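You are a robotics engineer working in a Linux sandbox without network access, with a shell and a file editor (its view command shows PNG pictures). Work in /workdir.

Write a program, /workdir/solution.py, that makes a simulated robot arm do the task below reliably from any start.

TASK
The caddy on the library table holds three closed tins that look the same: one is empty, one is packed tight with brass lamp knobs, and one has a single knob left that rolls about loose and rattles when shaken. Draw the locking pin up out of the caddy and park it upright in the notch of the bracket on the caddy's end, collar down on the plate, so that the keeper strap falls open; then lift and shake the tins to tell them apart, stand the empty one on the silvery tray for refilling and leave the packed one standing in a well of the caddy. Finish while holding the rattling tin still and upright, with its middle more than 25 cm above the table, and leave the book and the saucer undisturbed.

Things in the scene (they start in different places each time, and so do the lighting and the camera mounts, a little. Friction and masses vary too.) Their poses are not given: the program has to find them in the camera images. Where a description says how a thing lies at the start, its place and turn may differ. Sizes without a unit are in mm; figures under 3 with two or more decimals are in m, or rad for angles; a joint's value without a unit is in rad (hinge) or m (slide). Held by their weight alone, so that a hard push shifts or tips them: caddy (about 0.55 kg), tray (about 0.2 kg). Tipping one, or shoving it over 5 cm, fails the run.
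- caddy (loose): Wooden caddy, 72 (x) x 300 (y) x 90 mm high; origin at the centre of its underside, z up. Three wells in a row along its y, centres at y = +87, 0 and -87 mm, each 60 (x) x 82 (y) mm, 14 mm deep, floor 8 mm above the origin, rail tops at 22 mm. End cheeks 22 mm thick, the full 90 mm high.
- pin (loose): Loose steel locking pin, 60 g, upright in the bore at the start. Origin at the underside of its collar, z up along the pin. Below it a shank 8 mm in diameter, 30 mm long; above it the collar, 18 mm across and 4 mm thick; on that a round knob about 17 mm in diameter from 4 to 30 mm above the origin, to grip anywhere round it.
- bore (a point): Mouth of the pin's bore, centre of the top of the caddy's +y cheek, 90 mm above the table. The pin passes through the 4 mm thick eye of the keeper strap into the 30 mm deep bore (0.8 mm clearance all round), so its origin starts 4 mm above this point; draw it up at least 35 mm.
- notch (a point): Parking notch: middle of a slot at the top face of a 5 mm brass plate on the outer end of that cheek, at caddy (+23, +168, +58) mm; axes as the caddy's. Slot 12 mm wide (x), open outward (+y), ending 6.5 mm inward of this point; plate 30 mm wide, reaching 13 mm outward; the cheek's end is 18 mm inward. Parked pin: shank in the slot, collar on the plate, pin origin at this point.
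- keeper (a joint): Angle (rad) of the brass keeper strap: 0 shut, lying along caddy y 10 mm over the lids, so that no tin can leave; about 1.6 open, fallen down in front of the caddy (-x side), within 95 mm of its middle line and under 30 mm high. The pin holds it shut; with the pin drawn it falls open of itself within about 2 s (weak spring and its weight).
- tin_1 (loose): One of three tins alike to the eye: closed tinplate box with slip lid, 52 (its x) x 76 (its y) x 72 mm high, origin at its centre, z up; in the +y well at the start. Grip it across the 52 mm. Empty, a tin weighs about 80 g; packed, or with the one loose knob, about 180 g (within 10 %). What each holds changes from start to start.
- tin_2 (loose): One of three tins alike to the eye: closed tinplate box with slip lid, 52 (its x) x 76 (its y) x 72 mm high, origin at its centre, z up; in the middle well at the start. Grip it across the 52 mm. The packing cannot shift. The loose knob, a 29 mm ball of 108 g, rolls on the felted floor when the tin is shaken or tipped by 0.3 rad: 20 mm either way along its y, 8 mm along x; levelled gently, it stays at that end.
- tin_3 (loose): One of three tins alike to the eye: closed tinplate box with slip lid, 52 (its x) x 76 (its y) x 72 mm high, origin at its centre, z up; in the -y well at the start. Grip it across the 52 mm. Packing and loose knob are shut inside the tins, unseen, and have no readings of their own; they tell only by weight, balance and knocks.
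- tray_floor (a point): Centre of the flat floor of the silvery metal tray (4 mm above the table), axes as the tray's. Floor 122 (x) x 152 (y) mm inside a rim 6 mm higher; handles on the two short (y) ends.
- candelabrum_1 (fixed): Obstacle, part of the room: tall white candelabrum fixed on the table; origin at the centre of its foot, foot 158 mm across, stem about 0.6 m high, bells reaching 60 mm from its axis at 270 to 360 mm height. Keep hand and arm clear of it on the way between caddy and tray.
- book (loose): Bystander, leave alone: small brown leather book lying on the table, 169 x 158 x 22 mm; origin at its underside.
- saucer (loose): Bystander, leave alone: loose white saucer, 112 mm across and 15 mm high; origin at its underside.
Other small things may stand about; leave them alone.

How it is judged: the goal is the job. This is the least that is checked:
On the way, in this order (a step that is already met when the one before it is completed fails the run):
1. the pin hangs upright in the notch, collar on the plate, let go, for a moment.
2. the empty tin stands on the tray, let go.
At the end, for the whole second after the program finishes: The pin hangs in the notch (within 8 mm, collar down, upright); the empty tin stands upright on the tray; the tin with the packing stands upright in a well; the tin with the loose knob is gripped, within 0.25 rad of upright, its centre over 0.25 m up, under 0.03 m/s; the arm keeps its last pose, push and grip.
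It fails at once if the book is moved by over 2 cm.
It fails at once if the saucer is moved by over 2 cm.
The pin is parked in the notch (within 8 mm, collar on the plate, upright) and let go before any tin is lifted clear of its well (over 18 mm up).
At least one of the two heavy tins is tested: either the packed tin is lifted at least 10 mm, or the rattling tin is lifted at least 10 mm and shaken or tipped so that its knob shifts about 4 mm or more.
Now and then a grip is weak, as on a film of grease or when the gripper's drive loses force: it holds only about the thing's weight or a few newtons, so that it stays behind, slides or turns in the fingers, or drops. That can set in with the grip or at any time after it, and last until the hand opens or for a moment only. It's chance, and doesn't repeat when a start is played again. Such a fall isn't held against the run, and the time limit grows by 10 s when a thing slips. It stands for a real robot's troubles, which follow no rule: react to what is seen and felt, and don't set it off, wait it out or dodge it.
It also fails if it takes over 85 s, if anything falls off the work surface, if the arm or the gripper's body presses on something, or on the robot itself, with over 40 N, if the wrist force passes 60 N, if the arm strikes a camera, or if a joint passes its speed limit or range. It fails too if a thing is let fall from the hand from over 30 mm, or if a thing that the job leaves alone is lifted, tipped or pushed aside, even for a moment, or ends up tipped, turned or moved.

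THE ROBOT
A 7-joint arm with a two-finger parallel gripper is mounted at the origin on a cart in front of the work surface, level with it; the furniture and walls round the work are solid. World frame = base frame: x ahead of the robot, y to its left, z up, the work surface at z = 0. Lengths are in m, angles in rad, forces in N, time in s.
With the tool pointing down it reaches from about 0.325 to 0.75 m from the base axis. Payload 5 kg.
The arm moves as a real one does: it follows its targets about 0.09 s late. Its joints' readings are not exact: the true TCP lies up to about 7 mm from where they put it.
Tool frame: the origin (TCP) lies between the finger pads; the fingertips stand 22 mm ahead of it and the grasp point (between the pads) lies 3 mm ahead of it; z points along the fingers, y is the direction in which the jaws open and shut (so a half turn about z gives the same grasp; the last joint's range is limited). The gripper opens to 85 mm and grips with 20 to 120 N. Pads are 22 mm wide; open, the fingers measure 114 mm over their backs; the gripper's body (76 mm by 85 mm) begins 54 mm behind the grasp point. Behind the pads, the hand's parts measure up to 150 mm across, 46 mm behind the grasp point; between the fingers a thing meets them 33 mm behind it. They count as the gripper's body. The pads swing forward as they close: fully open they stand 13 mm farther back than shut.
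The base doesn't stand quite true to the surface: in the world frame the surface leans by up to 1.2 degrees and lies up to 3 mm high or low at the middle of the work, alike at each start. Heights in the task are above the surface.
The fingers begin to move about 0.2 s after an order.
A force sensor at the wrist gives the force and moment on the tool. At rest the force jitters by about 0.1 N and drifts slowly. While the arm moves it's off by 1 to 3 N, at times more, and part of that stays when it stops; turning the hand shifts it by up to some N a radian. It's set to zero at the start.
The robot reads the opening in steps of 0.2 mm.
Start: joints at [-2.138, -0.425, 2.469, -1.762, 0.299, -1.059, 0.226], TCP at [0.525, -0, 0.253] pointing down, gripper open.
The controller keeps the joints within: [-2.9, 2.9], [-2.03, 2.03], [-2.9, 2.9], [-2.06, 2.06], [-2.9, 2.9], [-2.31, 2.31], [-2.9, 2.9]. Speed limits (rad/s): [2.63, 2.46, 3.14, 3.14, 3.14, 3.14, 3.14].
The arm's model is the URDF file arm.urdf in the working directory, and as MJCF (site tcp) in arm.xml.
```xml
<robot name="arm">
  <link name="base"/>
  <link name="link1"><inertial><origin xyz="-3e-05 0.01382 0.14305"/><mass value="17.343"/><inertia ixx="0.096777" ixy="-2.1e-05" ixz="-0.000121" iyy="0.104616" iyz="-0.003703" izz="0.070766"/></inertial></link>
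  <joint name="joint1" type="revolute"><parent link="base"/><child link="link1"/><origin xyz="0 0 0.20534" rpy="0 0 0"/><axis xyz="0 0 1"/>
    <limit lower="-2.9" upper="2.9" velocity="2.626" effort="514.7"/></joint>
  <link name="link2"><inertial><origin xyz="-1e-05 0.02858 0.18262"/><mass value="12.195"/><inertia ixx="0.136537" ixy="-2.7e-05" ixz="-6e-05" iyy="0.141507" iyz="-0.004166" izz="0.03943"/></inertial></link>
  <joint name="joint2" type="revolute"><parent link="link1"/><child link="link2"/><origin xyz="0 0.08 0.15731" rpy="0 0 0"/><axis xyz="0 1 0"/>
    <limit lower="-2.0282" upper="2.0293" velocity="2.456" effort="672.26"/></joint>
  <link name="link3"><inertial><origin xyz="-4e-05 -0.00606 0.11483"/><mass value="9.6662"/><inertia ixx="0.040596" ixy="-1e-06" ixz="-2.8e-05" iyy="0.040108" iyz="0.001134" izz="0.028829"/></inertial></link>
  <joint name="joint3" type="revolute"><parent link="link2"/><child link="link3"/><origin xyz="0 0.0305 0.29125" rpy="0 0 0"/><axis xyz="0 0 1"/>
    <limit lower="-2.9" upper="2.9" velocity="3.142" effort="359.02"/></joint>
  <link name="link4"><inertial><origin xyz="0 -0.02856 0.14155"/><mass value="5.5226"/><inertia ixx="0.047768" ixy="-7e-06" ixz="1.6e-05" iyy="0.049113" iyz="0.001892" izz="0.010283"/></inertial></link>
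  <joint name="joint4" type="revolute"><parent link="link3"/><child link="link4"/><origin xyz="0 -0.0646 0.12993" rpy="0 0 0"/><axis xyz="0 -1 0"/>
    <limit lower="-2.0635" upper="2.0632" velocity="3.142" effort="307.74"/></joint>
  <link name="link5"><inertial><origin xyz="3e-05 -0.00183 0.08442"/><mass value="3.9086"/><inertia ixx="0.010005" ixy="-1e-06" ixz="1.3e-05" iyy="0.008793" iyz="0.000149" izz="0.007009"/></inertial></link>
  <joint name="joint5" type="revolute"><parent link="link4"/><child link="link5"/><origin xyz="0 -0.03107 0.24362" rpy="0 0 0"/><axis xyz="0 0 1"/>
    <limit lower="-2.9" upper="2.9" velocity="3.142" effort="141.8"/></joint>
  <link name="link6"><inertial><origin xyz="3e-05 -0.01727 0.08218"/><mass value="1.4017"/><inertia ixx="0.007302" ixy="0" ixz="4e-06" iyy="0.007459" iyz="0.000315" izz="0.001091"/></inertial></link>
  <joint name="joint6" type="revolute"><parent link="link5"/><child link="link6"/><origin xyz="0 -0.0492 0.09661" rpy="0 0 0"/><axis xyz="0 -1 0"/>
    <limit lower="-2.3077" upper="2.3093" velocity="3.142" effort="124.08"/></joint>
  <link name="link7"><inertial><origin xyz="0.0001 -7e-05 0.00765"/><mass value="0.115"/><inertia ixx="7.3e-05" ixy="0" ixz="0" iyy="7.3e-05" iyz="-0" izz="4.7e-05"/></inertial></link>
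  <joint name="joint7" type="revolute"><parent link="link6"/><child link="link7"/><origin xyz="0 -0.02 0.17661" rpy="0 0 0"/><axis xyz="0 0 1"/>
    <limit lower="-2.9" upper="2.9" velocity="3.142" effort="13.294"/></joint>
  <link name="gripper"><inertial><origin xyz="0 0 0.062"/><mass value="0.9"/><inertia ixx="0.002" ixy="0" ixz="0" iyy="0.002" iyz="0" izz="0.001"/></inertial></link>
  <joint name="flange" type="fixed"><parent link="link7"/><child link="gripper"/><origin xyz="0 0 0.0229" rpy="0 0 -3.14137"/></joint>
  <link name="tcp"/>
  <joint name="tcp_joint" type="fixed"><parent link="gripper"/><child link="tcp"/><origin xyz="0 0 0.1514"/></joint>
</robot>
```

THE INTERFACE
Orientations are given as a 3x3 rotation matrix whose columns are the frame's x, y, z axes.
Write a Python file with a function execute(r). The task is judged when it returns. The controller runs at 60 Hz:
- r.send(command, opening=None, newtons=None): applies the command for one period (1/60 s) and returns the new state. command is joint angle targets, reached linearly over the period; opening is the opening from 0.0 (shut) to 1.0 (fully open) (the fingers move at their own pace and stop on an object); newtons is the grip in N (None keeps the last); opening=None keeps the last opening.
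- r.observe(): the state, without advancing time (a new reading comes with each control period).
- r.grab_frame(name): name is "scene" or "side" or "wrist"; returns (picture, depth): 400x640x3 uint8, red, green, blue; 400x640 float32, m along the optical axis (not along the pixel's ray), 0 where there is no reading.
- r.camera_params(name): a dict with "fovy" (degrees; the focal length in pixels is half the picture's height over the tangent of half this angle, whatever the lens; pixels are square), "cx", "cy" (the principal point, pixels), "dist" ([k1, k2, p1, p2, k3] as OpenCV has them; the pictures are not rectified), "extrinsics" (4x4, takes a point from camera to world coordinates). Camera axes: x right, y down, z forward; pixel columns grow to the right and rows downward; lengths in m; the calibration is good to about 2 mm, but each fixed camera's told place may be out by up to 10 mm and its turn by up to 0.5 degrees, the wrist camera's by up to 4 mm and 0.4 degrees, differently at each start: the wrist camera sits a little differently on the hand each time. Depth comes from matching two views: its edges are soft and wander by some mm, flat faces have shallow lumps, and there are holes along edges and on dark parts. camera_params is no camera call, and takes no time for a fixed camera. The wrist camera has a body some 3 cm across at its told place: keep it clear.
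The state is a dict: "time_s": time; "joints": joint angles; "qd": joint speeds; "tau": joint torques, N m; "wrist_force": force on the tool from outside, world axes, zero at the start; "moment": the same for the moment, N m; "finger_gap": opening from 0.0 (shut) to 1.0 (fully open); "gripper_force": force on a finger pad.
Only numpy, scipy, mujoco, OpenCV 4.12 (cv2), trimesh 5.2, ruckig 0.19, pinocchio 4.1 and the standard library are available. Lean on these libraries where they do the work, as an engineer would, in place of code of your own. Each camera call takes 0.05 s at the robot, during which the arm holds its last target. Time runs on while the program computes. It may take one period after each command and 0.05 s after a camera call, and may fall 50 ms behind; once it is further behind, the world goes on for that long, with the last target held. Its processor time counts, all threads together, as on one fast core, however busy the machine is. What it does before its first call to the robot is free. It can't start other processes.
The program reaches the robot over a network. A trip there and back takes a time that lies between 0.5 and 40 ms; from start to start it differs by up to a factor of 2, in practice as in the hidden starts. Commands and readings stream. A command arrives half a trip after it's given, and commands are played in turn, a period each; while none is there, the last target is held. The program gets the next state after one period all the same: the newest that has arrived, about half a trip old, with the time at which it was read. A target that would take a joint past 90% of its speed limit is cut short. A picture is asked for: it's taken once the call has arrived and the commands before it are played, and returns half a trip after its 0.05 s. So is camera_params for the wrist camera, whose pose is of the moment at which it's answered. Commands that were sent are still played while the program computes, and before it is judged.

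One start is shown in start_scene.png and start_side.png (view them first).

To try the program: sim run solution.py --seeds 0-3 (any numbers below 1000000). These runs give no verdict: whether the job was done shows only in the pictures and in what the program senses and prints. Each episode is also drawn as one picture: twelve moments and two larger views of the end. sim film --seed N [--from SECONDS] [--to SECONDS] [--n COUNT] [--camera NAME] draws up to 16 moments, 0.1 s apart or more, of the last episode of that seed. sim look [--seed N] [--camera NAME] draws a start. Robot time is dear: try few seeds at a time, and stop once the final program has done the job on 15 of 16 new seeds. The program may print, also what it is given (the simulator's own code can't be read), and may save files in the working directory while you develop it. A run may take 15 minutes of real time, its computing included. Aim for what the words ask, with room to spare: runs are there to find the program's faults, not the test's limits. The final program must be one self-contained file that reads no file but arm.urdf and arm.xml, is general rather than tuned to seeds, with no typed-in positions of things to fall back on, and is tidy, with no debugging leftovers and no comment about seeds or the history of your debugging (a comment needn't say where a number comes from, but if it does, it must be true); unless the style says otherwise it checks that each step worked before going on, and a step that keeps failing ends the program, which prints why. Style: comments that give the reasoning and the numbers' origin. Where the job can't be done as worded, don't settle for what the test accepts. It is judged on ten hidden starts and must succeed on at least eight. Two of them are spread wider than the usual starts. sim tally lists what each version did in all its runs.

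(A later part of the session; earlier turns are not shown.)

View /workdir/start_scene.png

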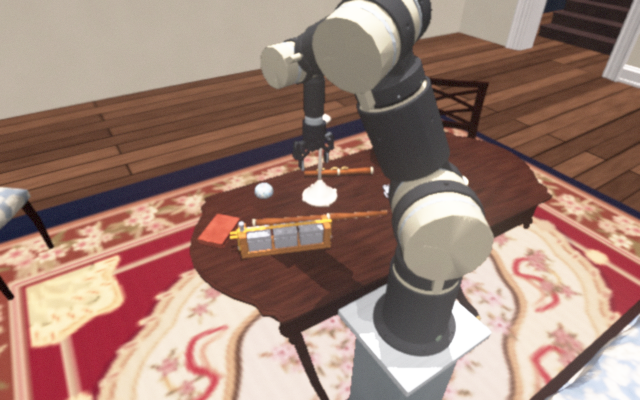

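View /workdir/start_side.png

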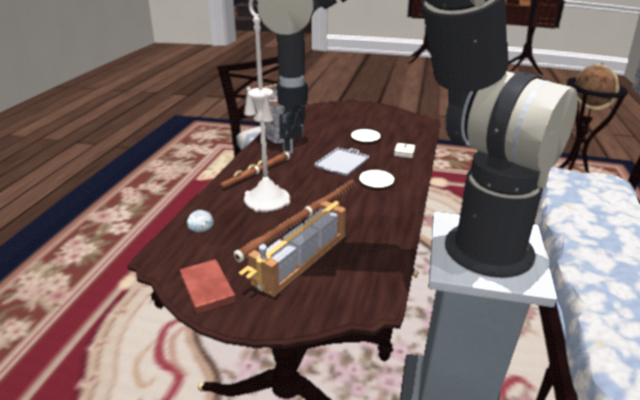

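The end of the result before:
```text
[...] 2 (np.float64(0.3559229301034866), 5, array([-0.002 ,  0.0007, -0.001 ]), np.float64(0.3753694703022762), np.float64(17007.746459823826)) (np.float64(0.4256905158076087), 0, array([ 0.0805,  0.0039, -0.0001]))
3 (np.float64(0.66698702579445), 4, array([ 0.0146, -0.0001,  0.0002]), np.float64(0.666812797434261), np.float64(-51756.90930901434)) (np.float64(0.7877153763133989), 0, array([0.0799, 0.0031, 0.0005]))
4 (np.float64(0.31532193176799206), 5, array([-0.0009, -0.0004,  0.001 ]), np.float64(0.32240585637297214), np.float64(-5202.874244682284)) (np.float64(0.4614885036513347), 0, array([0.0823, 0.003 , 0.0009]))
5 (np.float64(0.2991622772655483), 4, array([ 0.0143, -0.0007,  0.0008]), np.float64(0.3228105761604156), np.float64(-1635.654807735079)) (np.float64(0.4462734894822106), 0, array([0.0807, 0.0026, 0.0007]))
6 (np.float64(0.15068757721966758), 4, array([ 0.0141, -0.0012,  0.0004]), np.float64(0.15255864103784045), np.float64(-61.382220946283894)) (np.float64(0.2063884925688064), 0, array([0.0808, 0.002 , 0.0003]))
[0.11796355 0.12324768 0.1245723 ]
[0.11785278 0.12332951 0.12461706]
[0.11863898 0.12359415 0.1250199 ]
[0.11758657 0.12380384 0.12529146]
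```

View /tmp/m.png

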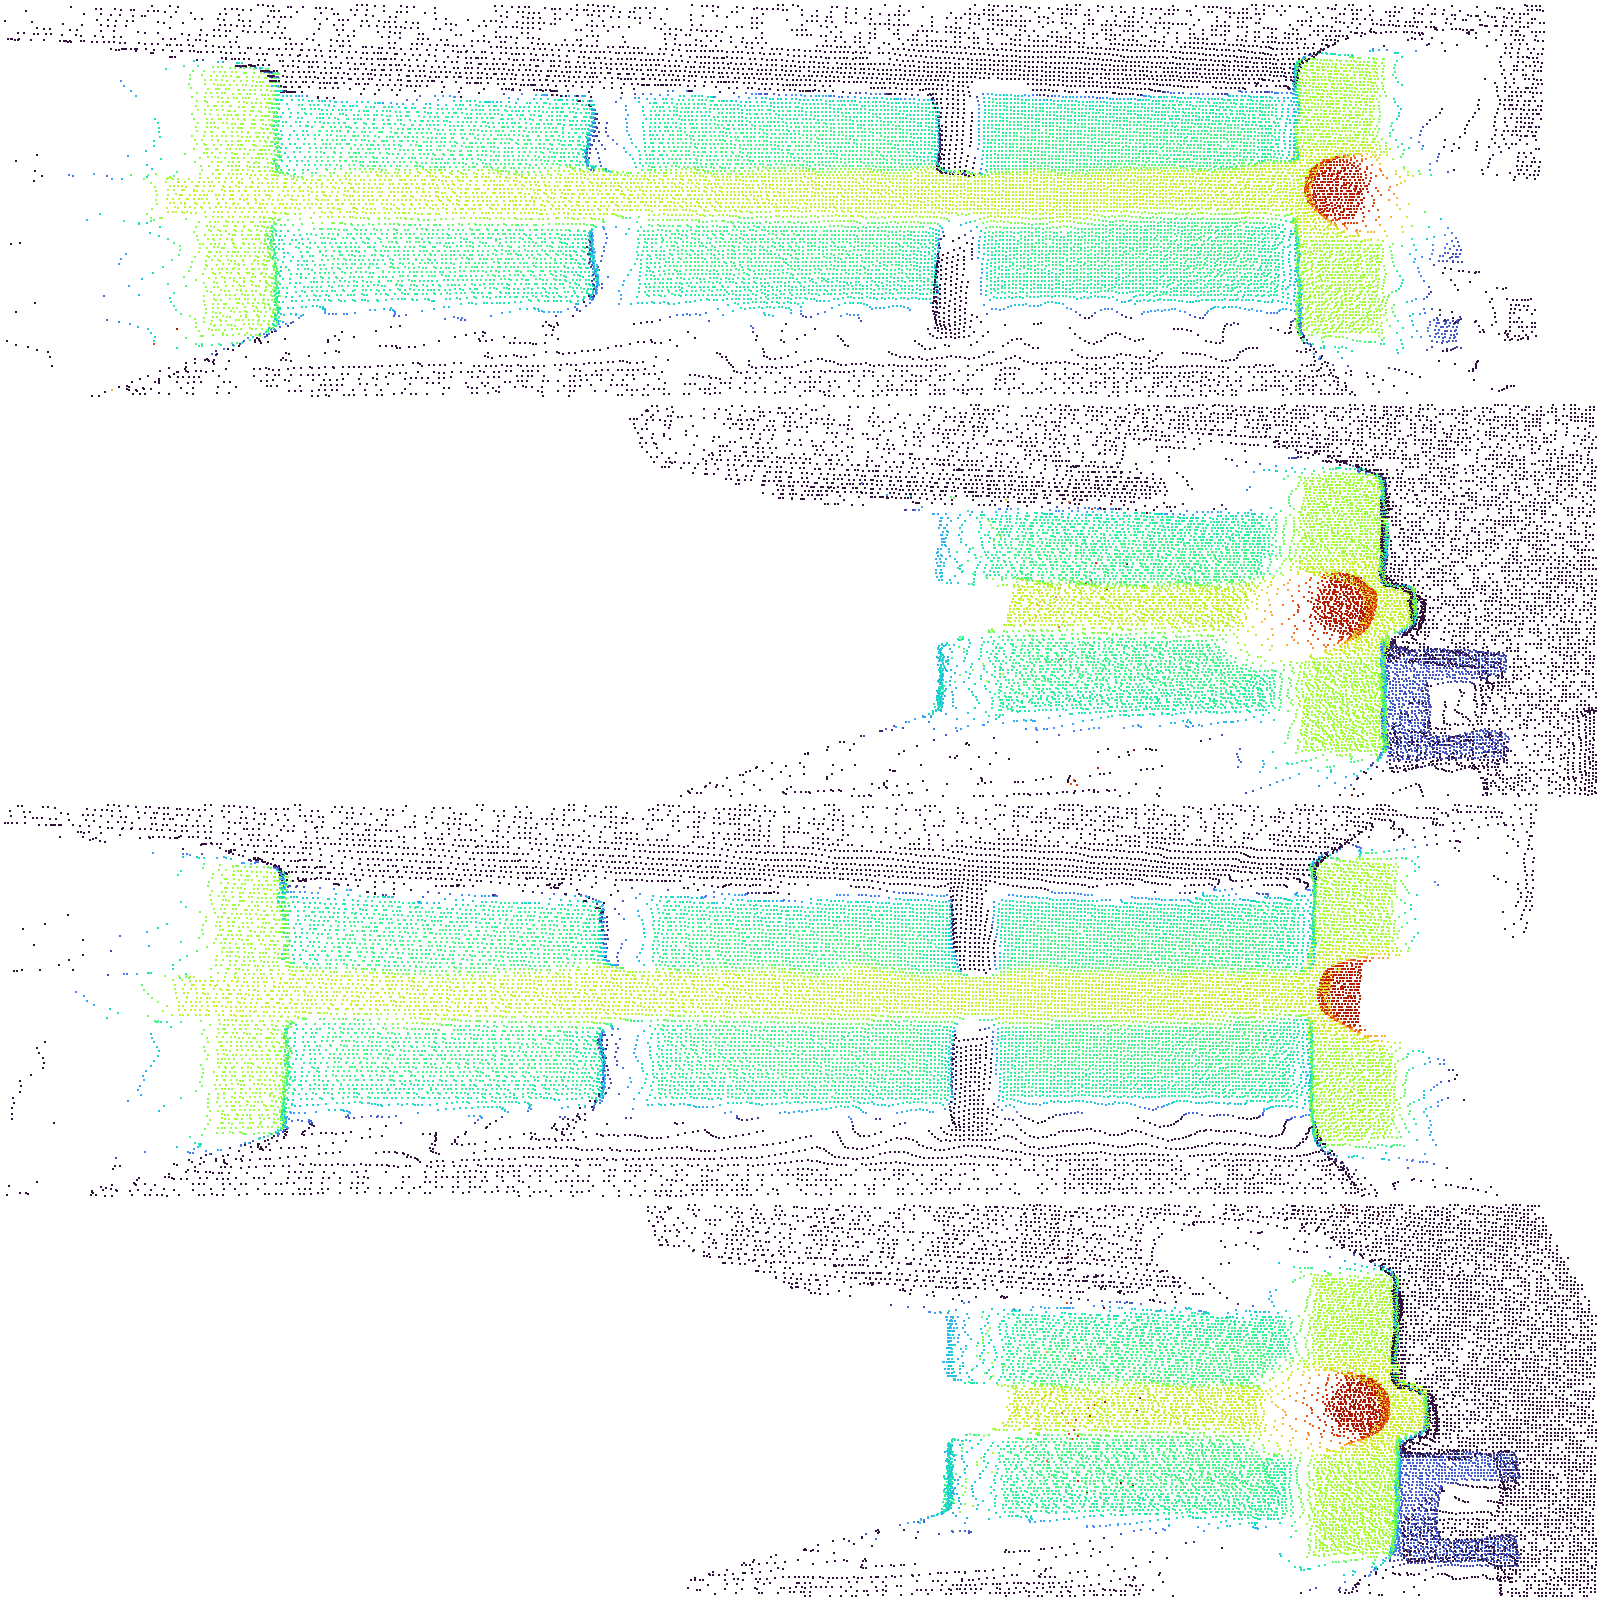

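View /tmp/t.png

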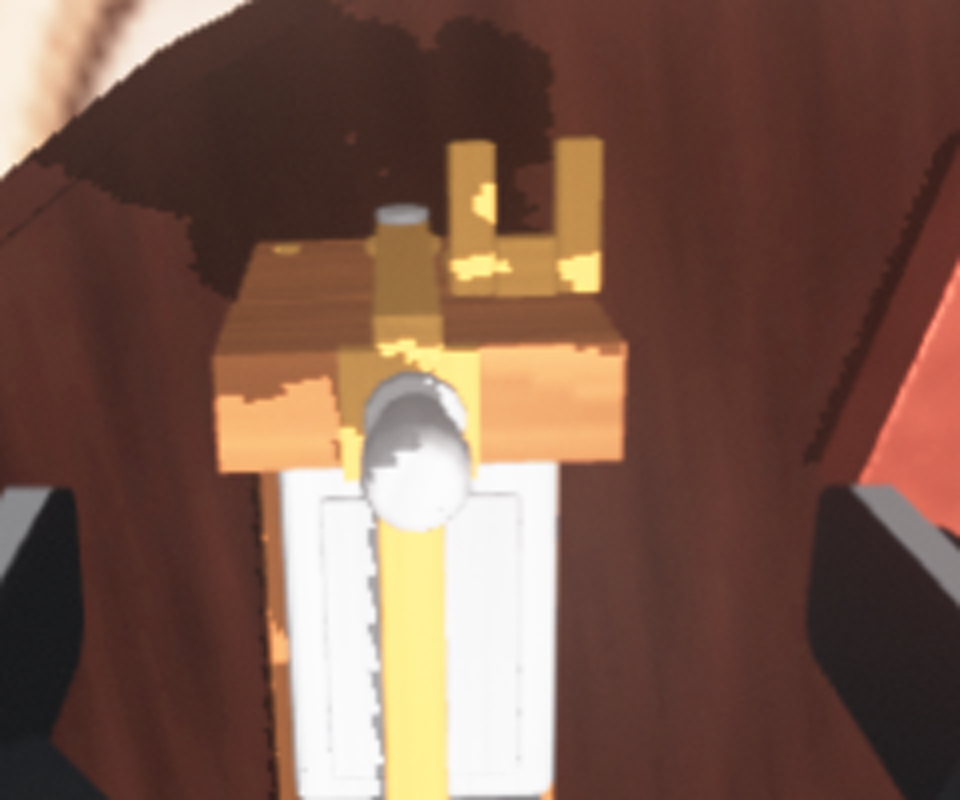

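```bash
cd /workdir; cat > solution.py <<'E'
"""Unlock the caddy, put the empty tin on the tray and hold up the one that rattles.

Lengths are in m, angles in rad, forces in N; a pose is a 4x4 matrix.
"""
import cv2
import mujoco
import numpy as np
from scipy import ndimage
from scipy.spatial.transform import Rotation

cv2.setNumThreads(1)

# ---- The robot ----
DT = 1 / 60
JOINT_RANGE = np.array([2.9, 2.03, 2.9, 2.06, 2.9, 2.31, 2.9])
JOINT_SPEED = np.array([2.63, 2.46, 3.14, 3.14, 3.14, 3.14, 3.14])
POSTURE = np.array([0.6, 0.5, -0.4, -1.6, 0.2, -1.1, -0.9])
FREE_JOINTS = [0, 1, 3, 4, 5, 6]
LEAD = np.array([0.0035, 0.0058, 0.0007, 0, 0, 0, 0])
FULL_GAP = 0.085
PAD_HALF_WIDTH = 0.011

# ---- The things ----
CHEEK_Y, CHEEK_TOP = 0.139, 0.090
WELL_Y, WELL_FLOOR = (0.087, 0.0, -0.087), 0.008
PIN_SEAT = np.array([0, CHEEK_Y, 0.094])
NOTCH = np.array([0.023, 0.168, 0.058])
KNOB_WIDTH, KNOB_TOP, SHANK = 0.017, 0.030, 0.030
TIN = np.array([0.052, 0.076, 0.072])
TRAY_SIZE, TRAY_FLOOR = np.array([0.128, 0.158]), 0.004

VIEW_HEIGHT = 0.30
PIN_GRIP, TIN_GRIP = 30, 50
LID_DEPTH = 0.018
TIP_ANGLE = 0.48


class Failure(Exception):
    """A step that cannot be completed."""


# ---- Geometry ----

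def pose(position=(0, 0, 0), rotation=np.eye(3)):
    T = np.eye(4)
    T[:3, :3], T[:3, 3] = rotation, position
    return T


def turn(vector):
    return cv2.Rodrigues(np.array(vector, float))[0]


def turn_between(a, b):
    return Rotation.from_matrix(b[:3, :3] @ a[:3, :3].T).as_rotvec()


def apply(T, points):
    return points @ T[:3, :3].T + T[:3, 3]


def local(T, points):
    return (points - T[:3, 3]) @ T[:3, :3]


def planar(xy, yaw):
    return pose([xy[0], xy[1], 0], turn([0, 0, yaw]))


def pointing_down(position, yaw):
    return pose(position, turn([0, 0, yaw]) @ np.diag([1, -1, -1]))


def raised(T, height):
    return pose(T[:3, 3] + [0, 0, height], T[:3, :3])


def within(points, low, high):
    return np.all((points > low) & (points < high), axis=1)


def span(values):
    """Middle and width of a set of coordinates, blind to a few stray ones."""
    low, high = np.percentile(values, [2, 98], axis=0)
    return (low + high) / 2, (high - low) / 0.96


def ease(s):
    s = np.clip(s, 0, 1)
    return s ** 3 * (10 - 15 * s + 6 * s * s)


# ---- The arm ----

class Kinematics:
    def __init__(self):
        self.model = mujoco.MjModel.from_xml_path("arm.xml")
        self.data = mujoco.MjData(self.model)

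    def forward(self, q):
        self.data.qpos[:] = q
        mujoco.mj_kinematics(self.model, self.data)
        return pose(self.data.site_xpos[0], self.data.site_xmat[0].reshape(3, 3))

    def skeleton(self, q):
        tcp = self.forward(q)[:3, 3]
        return np.vstack([self.data.xpos[:8], tcp])

    def inverse(self, goal, q):
        q, jacobian = q.copy(), np.zeros((6, 7))
        for _ in range(40):
            T = self.forward(q)
            R = goal[:3, :3] @ T[:3, :3].T
            error = np.concatenate([goal[:3, 3] - T[:3, 3], mujoco_rotvec(R)])
            mujoco.mj_comPos(self.model, self.data)
            mujoco.mj_jacSite(self.model, self.data, jacobian[:3], jacobian[3:], 0)
            step = np.linalg.solve(jacobian[:, FREE_JOINTS], error)
            size = np.abs(step).max()
            q[FREE_JOINTS] += step * min(1, 0.3 / (size + 1e-12))
            if size < 1e-3:
                if np.all(np.abs(q) < JOINT_RANGE - 0.02):
                    return q
                break
        raise Failure(f"the pose at {goal[:3, 3].round(3)} is out of reach")


def mujoco_rotvec(R):
    quaternion, vector = np.zeros(4), np.zeros(3)
    mujoco.mju_mat2Quat(quaternion, R.ravel())
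    mujoco.mju_quat2Vel(vector, quaternion, 1)
    return vector


class Arm:
    def __init__(self, robot, kinematics):
        self.robot, self.kin = robot, kinematics
        self.states = [robot.observe()]
        self.q = np.array(self.states[0]["joints"])
        self.opening, self.newtons = 1.0, TIN_GRIP

    @property
    def target(self):
        return self.kin.forward(self.q)

    @property
    def tcp(self):
        return self.kin.forward(self.states[-1]["joints"])

    @property
    def gap(self):
        return self.states[-1]["finger_gap"] * FULL_GAP

    @property
    def time(self):
        return self.states[-1]["time_s"]

    def recent(self, key, count):
        return np.array([state[key] for state in self.states[-count:]])

    def send(self, q):
        self.states.append(self.robot.send(q, self.opening, self.newtons))

    def wait(self, seconds):
        for _ in range(round(seconds / DT)):
            self.send(self.q)

    def settle(self):
        self.wait(0.15)
        for _ in range(40):
            if np.ptp(self.recent("joints", 6), axis=0).max() < 5e-4:
                break
            self.send(self.q)

    def average(self, key, seconds):
        self.wait(seconds)
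        return self.recent(key, round(seconds / DT)).mean(axis=0)

    def play(self, path, stop=None):
        padded = np.vstack([self.q, path, path[-1]])
        commands = path + LEAD * np.diff(padded, 2, axis=0) / DT ** 2
        for q, command in zip(path, commands):
            self.q = q
            self.send(command)
            if stop and stop():
                self.q = np.array(self.states[-1]["joints"])
                return False
        return True

    def swing(self, goal):
        q = self.kin.inverse(goal, POSTURE)
        seconds = 1.875 * np.max(np.abs(q - self.q) / (0.8 * JOINT_SPEED))
        count = int(seconds / DT) + 1
        self.play(self.q + np.outer(ease(np.arange(1, count + 1) / count), q - self.q))

    def plan(self, goals, speed, acceleration, overlap):
        start = self.target
        legs, begin, last, previous = [], 0, 0, start
        for goal in goals:
            shift, twist = goal[:3, 3] - previous[:3, 3], turn_between(previous, goal)
            length = max(np.linalg.norm(shift), 0.2 * np.linalg.norm(twist))
            seconds = max(1.875 * length / speed, np.sqrt(5.77 * length / acceleration), 0.25)
            begin += last - overlap * min(last, seconds)
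            legs.append((begin, seconds, shift, twist))
            last, previous = seconds, goal
        times = np.arange(1, int((begin + last) / DT) + 2) * DT
        positions, rotations = start[:3, 3], Rotation.from_matrix(start[:3, :3])
        for begin, seconds, shift, twist in legs:
            share = ease((times - begin) / seconds)[:, None]
            positions = positions + share * shift
            rotations = Rotation.from_rotvec(share * twist) * rotations
        path = [self.q, self.q]
        for position, rotation in zip(positions, rotations.as_matrix()):
            path.append(self.kin.inverse(pose(position, rotation), 2 * path[-1] - path[-2]))
        return np.array(path[1:])

    def move(self, *goals, speed=0.5, acceleration=1.1, overlap=0.4, stop=None):
        path = self.plan(goals, speed, acceleration, overlap)
        haste = np.max(np.abs(np.diff(path, axis=0)) / DT / (0.75 * JOINT_SPEED))
        if haste > 1:
            path = self.plan(goals, speed / haste, acceleration / haste ** 2, overlap)
        return self.play(path[1:], stop)

    def feeling(self, limit):
        rest = self.recent("wrist_force", 6).mean(axis=0)
        return lambda: np.linalg.norm(self.recent("wrist_force", 2).mean(axis=0) - rest) > limit

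    def close(self, newtons):
        self.opening, self.newtons = 0.0, newtons
        self.wait(0.35)
        for _ in range(70):
            if np.ptp(self.recent("finger_gap", 7)) < 0.004:
                break
            self.send(self.q)
        self.wait(0.1)

    def open(self, gap=FULL_GAP):
        self.opening = gap / FULL_GAP
        for _ in range(90):
            if abs(self.gap - gap) < 0.004:
                break
            self.send(self.q)


# ---- Seeing ----

class Camera:
    def __init__(self, robot, name):
        self.robot, self.name = robot, name
        params = robot.camera_params(name)
        self.pose = np.array(params["extrinsics"])
        focal = 200 / np.tan(np.radians(params["fovy"]) / 2)
        self.matrix = np.array([[focal, 0, params["cx"]], [0, focal, params["cy"]], [0, 0, 1]])
        self.distortion = np.array(params["dist"])
        self.rays = None
        maps = cv2.initUndistortRectifyMap(self.matrix, self.distortion, None, self.matrix, (640, 400), cv2.CV_32FC1)
        self.maps = maps
        u, v = np.meshgrid((np.arange(640) - params["cx"]) / focal, (np.arange(400) - params["cy"]) / focal)
        self.rays = np.dstack([u, v, np.ones_like(u)]).astype(np.float32)

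    def grab(self):
        picture, depth = self.robot.grab_frame(self.name)
        return View(self, cv2.remap(picture, *self.maps, cv2.INTER_LINEAR),
                    cv2.remap(depth, *self.maps, cv2.INTER_NEAREST))


class View:
    def __init__(self, camera, picture, depth):
        self.matrix, self.pose = camera.matrix, camera.pose.copy()
        self.picture, self.depth = picture, depth
        valid = (depth > 0) & (depth < 2.5)
        self.cloud = camera.rays[valid] * depth[valid][:, None]
        self.colours = picture[valid]

    def points(self, frame, low=-np.inf, high=np.inf):
        points = apply((np.linalg.inv(frame) @ self.pose).astype(np.float32), self.cloud)
        return points[within(points, low, high)]


def fit_table(view):
    points = apply(view.pose, view.cloud[::12])
    radius = np.hypot(points[:, 0], points[:, 1])
    points = points[(np.abs(points[:, 2]) < 0.04) & (radius > 0.3) & (radius < 0.85)]
    if len(points) < 200:
        raise Failure("the table is not in view")
    A = np.column_stack([points[:, :2], np.ones(len(points))])
    keep = np.ones(len(points), bool)
    for band in (0.015, 0.008, 0.005, 0.003, 0.003):
        a, b, c = np.linalg.lstsq(A[keep], points[keep, 2], rcond=None)[0]
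        keep = np.abs(A @ [a, b, c] - points[:, 2]) < band
    return pose([0, 0, c], turn([b, -a, 0]))


def clusters(points, cell):
    if len(points) == 0:
        return []
    index = tuple(((points[:, :2] - points[:, :2].min(axis=0)) / cell).astype(int).T)
    counts = np.zeros([i.max() + 1 for i in index])
    np.add.at(counts, index, 1)
    labels, count = ndimage.label(counts > 2, np.ones((3, 3)))
    labels = labels[index]
    return sorted((points[labels == i] for i in range(1, count + 1)), key=len, reverse=True)


def rough_caddy(points):
    points = points[(points[:, 2] > 0.05) & (points[:, 2] < 0.11)]
    for group in clusters(points, 0.01):
        xy = group[:, :2] - group[:, :2].mean(axis=0)
        along = np.linalg.eigh(xy.T @ xy)[1][:, 1]
        along = along * np.sign(along[1])
        frame = planar(group.mean(axis=0), np.arctan2(-along[0], along[1]))
        middle, size = span(local(frame, group))
        if 0.24 < size[1] < 0.38 and size[0] < 0.13:
            return frame @ planar(middle, 0)
    return None


def cheek_middle(points, y, reach):
    top = points[within(points, [-0.06, y - reach, CHEEK_TOP - 0.004], [0.06, y + reach, CHEEK_TOP + 0.003])]
    if len(top) < 100:
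        return None
    x, width = span(top[:, 0])
    wings = top[np.abs(top[:, 0] - x) > 0.017]
    if len(wings) < 60:
        return None
    y, thickness = span(wings[:, 1])
    if abs(width - 0.072) > 0.008 or abs(thickness - 0.022) > 0.007:
        return None
    return np.array([x, y])


def fine_caddy(view, table, guess):
    frame = planar(local(table, guess[:3, 3]), np.arctan2(guess[1, 0], guess[0, 0]))
    points = view.points(table @ frame, [-0.08, -0.2, 0.08], [0.08, 0.2, 0.1])
    fix = np.eye(4)
    for reach in (0.04, 0.018):
        ends = [cheek_middle(local(fix, points), y, reach) for y in (CHEEK_Y, -CHEEK_Y)]
        if any(end is None for end in ends):
            return None
        along = ends[0] - ends[1]
        fix = fix @ planar((ends[0] + ends[1]) / 2, np.arctan2(-along[0], along[1]))
    return table @ frame @ fix


def find_tray(view, table, middle, reach, cell):
    steps = np.arange(-reach, reach, cell)
    x, y = np.meshgrid(middle[0] + steps, middle[1] + steps, indexing="ij")
    ground = np.column_stack([x.ravel(), y.ravel(), np.full(x.size, TRAY_FLOOR)])
    rays = local(view.pose, apply(table, ground))
    distance = np.maximum(rays[:, 2], 1e-3)
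    u, v = ((rays @ view.matrix.T)[:, :2] / distance[:, None]).T.reshape(2, *x.shape).astype(np.float32)
    colour = cv2.remap(view.picture, u, v, cv2.INTER_LINEAR).astype(np.float32)
    depth = cv2.remap(view.depth, u, v, cv2.INTER_NEAREST)
    level = (np.abs(depth / distance.reshape(x.shape) - 1) < 0.05) | (depth == 0)
    silvery = (level & (colour[..., 2] > 65) & (colour[..., 2] > 0.75 * colour[..., 0])).astype(np.float32)
    half = int(0.125 / cell)
    offsets = np.dstack(np.mgrid[-half:half + 1, -half:half + 1]) * cell
    best = (0.7, None)
    for yaw in np.arange(-np.pi / 2, np.pi / 2, np.pi / 24):
        outside = (np.abs(offsets @ turn([0, 0, yaw])[:2, :2]) - TRAY_SIZE / 2).max(axis=2)
        floor, border = outside < 0, (outside >= 0) & (outside < 0.02)
        kernel = (floor / floor.sum() - 0.5 * border / border.sum()).astype(np.float32)
        score = cv2.filter2D(silvery, -1, kernel, borderType=cv2.BORDER_CONSTANT)
        peak = np.unravel_index(score.argmax(), score.shape)
        if score[peak] > best[0]:
            best = (score[peak], table @ planar((x[peak], y[peak]), yaw))
    return best[1]


def distance_to_segment(points, a, b):
    share = np.clip((points - a) @ (b - a) / ((b - a) @ (b - a)), 0, 1)
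    return np.linalg.norm(points - a - share[:, None] * (b - a), axis=1)


def find_candelabrum(points, skeleton):
    points = points[(points[:, 2] > 0.25) & (points[:, 2] < 0.40)]
    points = points[distance_to_segment(points, skeleton[-3], skeleton[-1]) > 0.09]
    for group in clusters(points, 0.02):
        middle, size = span(group)
        if len(group) > 60 and size[2] > 0.09 and np.hypot(*middle[:2]) > 0.35:
            return np.median(group[:, :2], axis=0)
    return None


# ---- The job ----

class Job:
    def __init__(self, robot, kinematics):
        self.arm = Arm(robot, kinematics)
        self.wrist = Camera(robot, "wrist")
        self.mount = np.linalg.inv(self.arm.tcp) @ self.wrist.pose
        self.fixed = [Camera(robot, name) for name in ("side", "scene")]
        self.caddy = self.tray = self.candelabrum = None
        self.hand_yaw = np.pi / 2

    def say(self, text):
        print(f"{self.arm.time:5.1f} s  {text}")

    def look(self):
        self.arm.settle()
        self.wrist.pose = self.arm.tcp @ self.mount
        return self.wrist.grab()

    def over_caddy(self, x, y, z):
        return self.caddy @ pointing_down([x, y, z], self.hand_yaw)

    def survey(self):
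        for camera in self.fixed:
            view = camera.grab()
            table = fit_table(view)
            points = view.points(table, [0.15, -0.85, 0.04], [0.95, 0.85, 0.4])
            if self.caddy is None:
                frame = rough_caddy(points)
                self.caddy = None if frame is None else planar(frame[:2, 3], np.arctan2(frame[1, 0], frame[0, 0]))
            if self.candelabrum is None:
                self.candelabrum = find_candelabrum(points, self.arm.kin.skeleton(self.arm.q))
            if self.tray is None:
                self.tray = find_tray(view, table, (0.9, 0), 0.7, 0.008)
            missing = [name for name in ("caddy", "candelabrum", "tray") if getattr(self, name) is None]
            if not missing:
                self.say(f"caddy {self.caddy[:2,3].round(3)} cand {self.candelabrum.round(3)} tray {self.tray[:2,3].round(3)}")
                return
        raise Failure("not seen by the fixed cameras: " + ", ".join(missing))

    def calibrate(self):
        points = self.look().points(self.arm.tcp, [-0.02, -0.056, -0.022], [0.02, 0.056, -0.002])
        faces, edges = [], []
        for side in (1, -1):
            pad = points[np.abs(side * points[:, 1] - FULL_GAP / 2) < 0.007]
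            inner = pad[np.abs(pad[:, 0]) < 0.005]
            if len(inner) < 30:
                raise Failure("the finger pads are not seen")
            faces.append(np.median(inner[:, 1]))
            rim = points[np.abs(side * (points[:, 1] - faces[-1]) - 0.003) < 0.0015]
            edges.append(np.median(rim[:, 0]))
        self.mount[:2, 3] -= [np.mean(edges) - PAD_HALF_WIDTH, np.mean(faces)]
        self.say(f"pads {np.round(faces,4)} {np.round(edges,4)}")

    def locate_caddy(self):
        for attempt in range(3):
            view = self.look()
            table = fit_table(view)
            caddy = fine_caddy(view, table, self.caddy)
            if caddy is not None:
                self.caddy = caddy
                self.say(f"caddy {caddy[:3,3].round(4)} {np.arctan2(caddy[1,0],caddy[0,0]):.3f}")
                return view
            self.arm.move(self.over_caddy(0, 0, VIEW_HEIGHT + 0.03 * (attempt + 1)))
        raise Failure("the caddy's cheeks are not seen")

    def detour(self, start, goal, height):
        a, b = start[:3, 3], goal[:3, 3]
        share = np.clip((self.candelabrum - a[:2]) @ (b - a)[:2] / np.sum((b - a)[:2] ** 2), 0.25, 0.75)
        via = a + share * (b - a)
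        via[2] = height
        while np.linalg.norm(via[:2] - self.candelabrum) < 0.24 and np.hypot(*via[:2]) > 0.39:
            via[:2] *= 0.99
        return pose(via, turn(share * turn_between(start, goal)) @ start[:3, :3])

    def locate_tray(self):
        x, y = self.tray[:2, 3]
        bearing = np.arctan2(y, x)
        lookout = pointing_down([0.47 * np.cos(bearing), 0.47 * np.sin(bearing), VIEW_HEIGHT], bearing + 0.7)
        home = self.over_caddy(0, 0, VIEW_HEIGHT)
        via = self.detour(home, lookout, VIEW_HEIGHT)
        self.arm.move(via, lookout, speed=0.7, acceleration=1.4, overlap=0.6)
        view = self.look()
        self.tray = find_tray(view, fit_table(view), (x, y), 0.16, 0.003)
        if self.tray is None:
            raise Failure("the tray is not seen from above")
        self.say(f"tray {self.tray[:3,3].round(3)} {np.arctan2(self.tray[1,0],self.tray[0,0]):.2f}")
        self.arm.move(via, home, speed=0.7, acceleration=1.4, overlap=0.6)

    def park_pin(self):
        arm = self.arm
        hold = np.array([0, 0.001, 0.029])
        arm.opening = 0.5
        arm.move(self.over_caddy(*PIN_SEAT + hold + [0, 0, 0.04]))
        view = self.look()
        points = view.points(self.caddy, [-0.06, 0.11, 0.04], [0.06, 0.2, 0.135])
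        middle = cheek_middle(points, CHEEK_Y, 0.018)
        knob = points[within(points, [-0.014, 0.12, 0.116], [0.014, 0.16, 0.13])]
        plate = points[within(points, [0, 0.165, 0.055], [0.05, 0.2, 0.062])]
        self.say(f"cheek {middle} knob {span(knob)} plate {span(plate)}")
        self.caddy = self.caddy @ planar(middle - [0, CHEEK_Y], 0)
        arm.move(self.over_caddy(*PIN_SEAT + hold))
        arm.settle()
        arm.close(PIN_GRIP)
        self.look()
        self.say(f"gap {arm.gap:.4f}")
        ok = arm.move(self.over_caddy(*PIN_SEAT + hold + [0, 0, 0.041]), speed=0.08, stop=arm.feeling(10))
        self.look()
        self.say(f"drawn {ok} gap {arm.gap:.4f}")
        arm.move(self.over_caddy(*NOTCH + hold + [0, 0.001, 0.077]), self.over_caddy(*NOTCH + hold + [0, 0.001, 0.038]))
        self.look()
        ok = arm.move(self.over_caddy(*NOTCH + hold + [0, 0, 0.003]), speed=0.06, stop=arm.feeling(4))
        ok2 = arm.move(self.over_caddy(*NOTCH + hold + [0, 0, -0.003]), speed=0.012, stop=arm.feeling(2))
        self.say(f"lowered {ok} {ok2} {local(self.caddy, arm.tcp[:3,3]) - NOTCH - hold}")
        arm.open(0.04)
        arm.move(self.over_caddy(*NOTCH + hold + [0, 0, 0.06]))
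        self.look()
        arm.opening = 1.0

    def tins_in_wells(self, view):
        points = view.points(self.caddy, [-0.04, -0.127, 0.077], [0.04, 0.127, 0.084])
        tins = []
        for y in WELL_Y:
            lid = points[np.abs(points[:, 1] - y) < 0.0435]
            middle, size = span(lid)
            self.say(f"lid {middle - [0,y,0]} {size}")
            tins.append(middle[:2])
        return tins

    def heft(self, xy):
        arm = self.arm
        z = WELL_FLOOR + TIN[2] - LID_DEPTH
        arm.move(self.over_caddy(*xy, z + 0.05), self.over_caddy(*xy, z))
        arm.settle()
        before = arm.average("wrist_force", 0.4)
        arm.close(TIN_GRIP)
        self.look()
        arm.move(self.over_caddy(*xy, z + 0.013), speed=0.04)
        arm.settle()
        weight = (before - arm.average("wrist_force", 0.5))[2]
        self.look()
        self.say(f"weight {weight:.2f} gap {arm.gap:.4f}")
        return weight

    def put_back(self, xy):
        arm = self.arm
        z = WELL_FLOOR + TIN[2] - LID_DEPTH
        ok = arm.move(self.over_caddy(*xy, z + 0.003), speed=0.12, stop=arm.feeling(5))
        ok2 = arm.move(self.over_caddy(*xy, z - 0.003), speed=0.012, stop=arm.feeling(2.5))
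        self.say(f"lowered {ok} {ok2} {local(self.caddy, arm.tcp[:3,3]) - [*xy, z]}")
        arm.open()
        arm.move(self.over_caddy(*xy, z + 0.05))

    def rattle(self, xy):
        arm = self.arm
        level = self.over_caddy(*xy, 0.18)
        arm.move(level)
        moments = []
        for angle in (TIP_ANGLE, -TIP_ANGLE):
            arm.move(level @ pose(rotation=turn([0, angle, 0])))
            arm.wait(0.3)
            arm.move(level)
            arm.settle()
            moments.append(arm.average("moment", 0.4) @ level[:3, 1])
        self.look()
        self.say(f"moments {np.round(moments,4)} {moments[0]-moments[1]:.4f}")
        return abs(moments[0] - moments[1]) > 0.02

    def to_tray(self, xy):
        arm = self.arm
        z = TRAY_FLOOR + TIN[2] - LID_DEPTH
        start = self.over_caddy(*xy, 0.165)
        bearing = np.arctan2(self.tray[1, 3], self.tray[0, 3])
        yaw = np.arctan2(self.tray[1, 0], self.tray[0, 0])
        yaw = np.round((bearing + 1.4 - yaw) / (np.pi / 2)) * np.pi / 2
        down = self.tray @ pointing_down([0, 0, z], yaw)
        via = self.detour(start, down, 0.165)
        arm.move(start, via, raised(down, 0.07), raised(down, 0.015), overlap=0.45)
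        self.look()
        ok = arm.move(raised(down, 0.004), speed=0.05, stop=arm.feeling(4))
        ok2 = arm.move(raised(down, -0.004), speed=0.012, stop=arm.feeling(2.5))
        self.say(f"lowered {ok} {ok2} {arm.tcp[:3,3] - down[:3,3]}")
        arm.open()
        arm.move(raised(down, 0.11))
        self.look()
        return via

    def run(self):
        self.survey()
        self.arm.swing(self.over_caddy(0, 0, VIEW_HEIGHT))
        self.calibrate()
        self.locate_caddy()
        self.park_pin()
        self.arm.move(self.over_caddy(0, 0, VIEW_HEIGHT))
        self.locate_tray()
        tins = self.tins_in_wells(self.locate_caddy())
        for xy in list(tins):
            if self.heft(xy) < 1.27:
                via = self.to_tray(xy)
                tins = [t for t in tins if t is not xy]
                self.arm.move(via, self.over_caddy(*tins[0], 0.165), overlap=0.6)
                break
            self.put_back(xy)
        for xy in tins:
            self.heft(xy)
            if self.rattle(xy):
                self.arm.move(self.over_caddy(*xy, 0.32))
                self.look()
                return
            self.put_back(xy)


def execute(r):
    job = Job(r, Kinematics())
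    try:
        job.run()
    except Failure as failure:
        job.say(f"stopped: {failure}")
E
cat > dev/wrap.py <<'E'

_execute=execute
def execute(r):
    import pickle,hashlib,traceback
    log=[];frames=[];params={}
    class W:
        def send(s,q,o=None,n=None):
            st=r.send(q,o,n);log.append((q,st,o));return st
        def observe(s):return r.observe()
        def camera_params(s,n):
            params[n]=r.camera_params(n);params['q']=r.observe()['joints'];return params[n]
        def grab_frame(s,n):
            f=r.grab_frame(n);frames.append((n,f,r.observe()));return f
    try:_execute(W())
    except Exception: print(traceback.format_exc())
    import os
    k=len(os.listdir('/workdir/dev/logs'));tag='%03d_%d'%(k,int(abs(params['side']['extrinsics'][0,3])*1e5))
    pickle.dump(dict(log=log,frames=frames,params=params),open('/workdir/dev/logs/%s.pkl'%tag,'wb'));print('log',tag)
E
mkdir -p dev/logs; cat > dev/go.sh <<'E'
cd /workdir; cat solution.py dev/wrap.py > dev/logged.py; sim run dev/logged.py --seeds $1
E
cat > dev/t0.py <<'E'
import sys,time,pickle,glob;sys.path.insert(0,'.')
from solution import *
for f in sorted(glob.glob('dev/p1_*.pkl')):
    d=pickle.load(open(f,'rb'))
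    class R:
        cur='start'
        def observe(s):return d[s.cur][3]
        def camera_params(s,n):return d['start' if n=='wrist' else n][2]
        def grab_frame(s,n):return d[s.cur if n=='wrist' else n][:2]
        def send(s,*a):return s.observe()
    r=R();t=time.process_time();j=Job(r,Kinematics());j.survey();print(time.process_time()-t)
    r.cur='over';j.calibrate();t=time.process_time()
    try:j.locate_caddy()
    except Failure as e:print(e)
    print(time.process_time()-t)
    r.cur='tray';v=j.look();t=time.process_time();print(find_tray(v,fit_table(v),j.tray[:2,3],.16,.003)[:2],time.process_time()-t)
    j.arm.q=POSTURE;t=time.process_time();p=j.arm.plan([pointing_down([.45,-.3,.2],.5)],.5,1,.4);print(len(p),time.process_time()-t)
E
OMP_NUM_THREADS=1 python dev/t0.py
```

```text
  0.1 s  caddy [0.449 0.233] cand [ 0.646 -0.092] tray [ 0.488 -0.396]
0.06480933900000002
  3.1 s  pads [ 0.0396 -0.0459] [0.0094 0.0091]
  3.1 s  caddy [ 0.45    0.2222 -0.0017] -0.157
0.02198293699999998
[[ 9.91444914e-01  1.30525767e-01 -8.09829377e-05  4.83996793e-01]
 [-1.30519310e-01  9.91389307e-01 -1.05807458e-02 -4.23979678e-01]] 0.036143046999999984
91 0.0031522819999999507
  0.1 s  caddy [0.461 0.211] cand [ 0.662 -0.079] tray [ 0.504 -0.396]
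0.06351487900000002
  3.1 s  pads [ 0.0429 -0.0425] [0.0079 0.008 ]
  3.1 s  caddy [ 0.4472  0.1867 -0.0026] -0.310
0.02140732600000006
[[ 0.86601454 -0.50000666 -0.00348751  0.4969791 ]
 [ 0.49997998  0.86601313 -0.00642472 -0.43301654]] 0.03662975800000001
91 0.002913041999999977
  0.2 s  caddy [0.47  0.162] cand [ 0.647 -0.08 ] tray [ 0.456 -0.356]
0.05293257100000004
  3.1 s  pads [ 0.0435 -0.0418] [0.0091 0.0087]
  3.1 s  caddy [ 0.4707  0.1434 -0.0007] -0.436
0.02066290599999998
[[ 0.96592729 -0.25881145  0.00105235  0.45200256]
 [ 0.2587987   0.96582012 -0.01465387 -0.38093716]] 0.03472921600000001
91 0.0030662419999999413
```

```bash
cd /workdir; bash dev/go.sh 0-3
```

```text
seed 0: ran (19.23 s, 0.05 s of it while the program computed)
  peaks (forces smoothed over 0.04 s; joint_speed as a share of its limit): {'wrist_N': 19.93, 'joint_speed': 0.8}
  printed:
      0.0 s  caddy [0.47  0.162] cand [ 0.647 -0.08 ] tray [ 0.456 -0.356]
      2.9 s  pads [ 0.0437 -0.0418] [0.0089 0.0087]
      3.1 s  caddy [ 4.719e-01  1.432e-01 -4.000e-04] -0.441
      4.5 s  cheek [0.00242518 0.13850493] knob (array([0.0002918 , 0.13951231, 0.12141027]), array([0.0152008 , 0.01595406, 0.00966225])) plate (array([0.02498488, 0.17219357, 0.05818109]), array([0.0286983 , 0.01463872, 0.0049537 ]))
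      6.3 s  gap 0.0157
      7.5 s  drawn True gap 0.0157
     10.0 s  lowered True False [6.17106262e-06 1.96240217e-04 1.93117254e-03]
     14.3 s  tray [ 0.452 -0.378 -0.007] 0.26
     17.9 s  stopped: the caddy's cheeks are not seen
    log 003_17197
seed 1: ran (19.6 s, 0.1 s of it while the program computed)
  peaks (forces smoothed over 0.04 s; joint_speed as a share of its limit): {'wrist_N': 21.34, 'joint_speed': 0.79}
  printed:
      0.0 s  caddy [0.449 0.233] cand [ 0.646 -0.092] tray [ 0.488 -0.396]
      3.0 s  pads [ 0.0397 -0.0459] [0.0092 0.0091]
      3.2 s  caddy [ 0.451   0.2225 -0.0016] -0.154
      4.7 s  cheek [0.00338924 0.13898009] knob (array([0.00146412, 0.13948858, 0.12187882]), array([0.01558813, 0.01686493, 0.01075162])) plate (array([0.02672923, 0.17242517, 0.05835076]), array([0.02775593, 0.01485701, 0.0056173 ]))
      6.4 s  gap 0.0157
      7.6 s  drawn True gap 0.0157
     10.1 s  lowered True False [0.00010069 0.00016042 0.00199159]
     14.5 s  tray [ 0.484 -0.421 -0.008] -0.13
     18.3 s  stopped: the caddy's cheeks are not seen
    log 001_18948
seed 2: ran (19.55 s, 0.1 s of it while the program computed)
  peaks (forces smoothed over 0.04 s; joint_speed as a share of its limit): {'wrist_N': 24.63, 'joint_speed': 0.8}
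  printed:
      0.0 s  caddy [0.461 0.211] cand [ 0.662 -0.079] tray [ 0.504 -0.396]
      3.0 s  pads [ 0.0429 -0.0426] [0.0079 0.0079]
      3.2 s  caddy [ 0.4476  0.1866 -0.0024] -0.310
      4.6 s  cheek [0.00171019 0.13880061] knob (array([-0.00016647,  0.13984926,  0.1215152 ]), array([0.01567047, 0.01630364, 0.00993665])) plate (array([0.0245035 , 0.17247752, 0.0581691 ]), array([0.02805228, 0.01530334, 0.00547823]))
      6.4 s  gap 0.0157
      7.5 s  drawn True gap 0.0157
     10.2 s  lowered True False [4.07124535e-05 1.07625150e-05 1.25299512e-05]
     14.5 s  tray [ 0.497 -0.433 -0.008] 0.52
     18.2 s  stopped: the caddy's cheeks are not seen
    log 000_19570
seed 3: ran (19.16 s, 0.11 s of it while the program computed)
  peaks (forces smoothed over 0.04 s; joint_speed as a share of its limit): {'wrist_N': 23.9, 'joint_speed': 0.79}
  printed:
      0.0 s  caddy [0.44  0.161] cand [ 0.647 -0.083] tray [ 0.496 -0.34 ]
      3.0 s  pads [ 0.0425 -0.043 ] [0.0111 0.011 ]
      3.1 s  caddy [ 0.4376  0.1446 -0.001 ] -0.237
      4.6 s  cheek [0.00279422 0.13868363] knob (array([0.00092259, 0.13944231, 0.12182006]), array([0.01562093, 0.01709743, 0.01016163])) plate (array([0.02586664, 0.17258164, 0.05802497]), array([0.02748162, 0.01471113, 0.00586278]))
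      6.3 s  gap 0.0157
      7.5 s  drawn True gap 0.0157
     10.0 s  lowered True False [4.53554517e-05 2.30182949e-04 2.00176952e-03]
     14.2 s  tray [ 0.486 -0.371 -0.007] -0.00
     17.9 s  stopped: the caddy's cheeks are not seen
    log 002_17137
seed 0 drawn, picture: /workdir/pics/film_8_0.png
seed 1 drawn, picture: /workdir/pics/film_8_1.png
seed 2 drawn, picture: /workdir/pics/film_8_2.png
seed 3 drawn, picture: /workdir/pics/film_8_3.png
4 run
```

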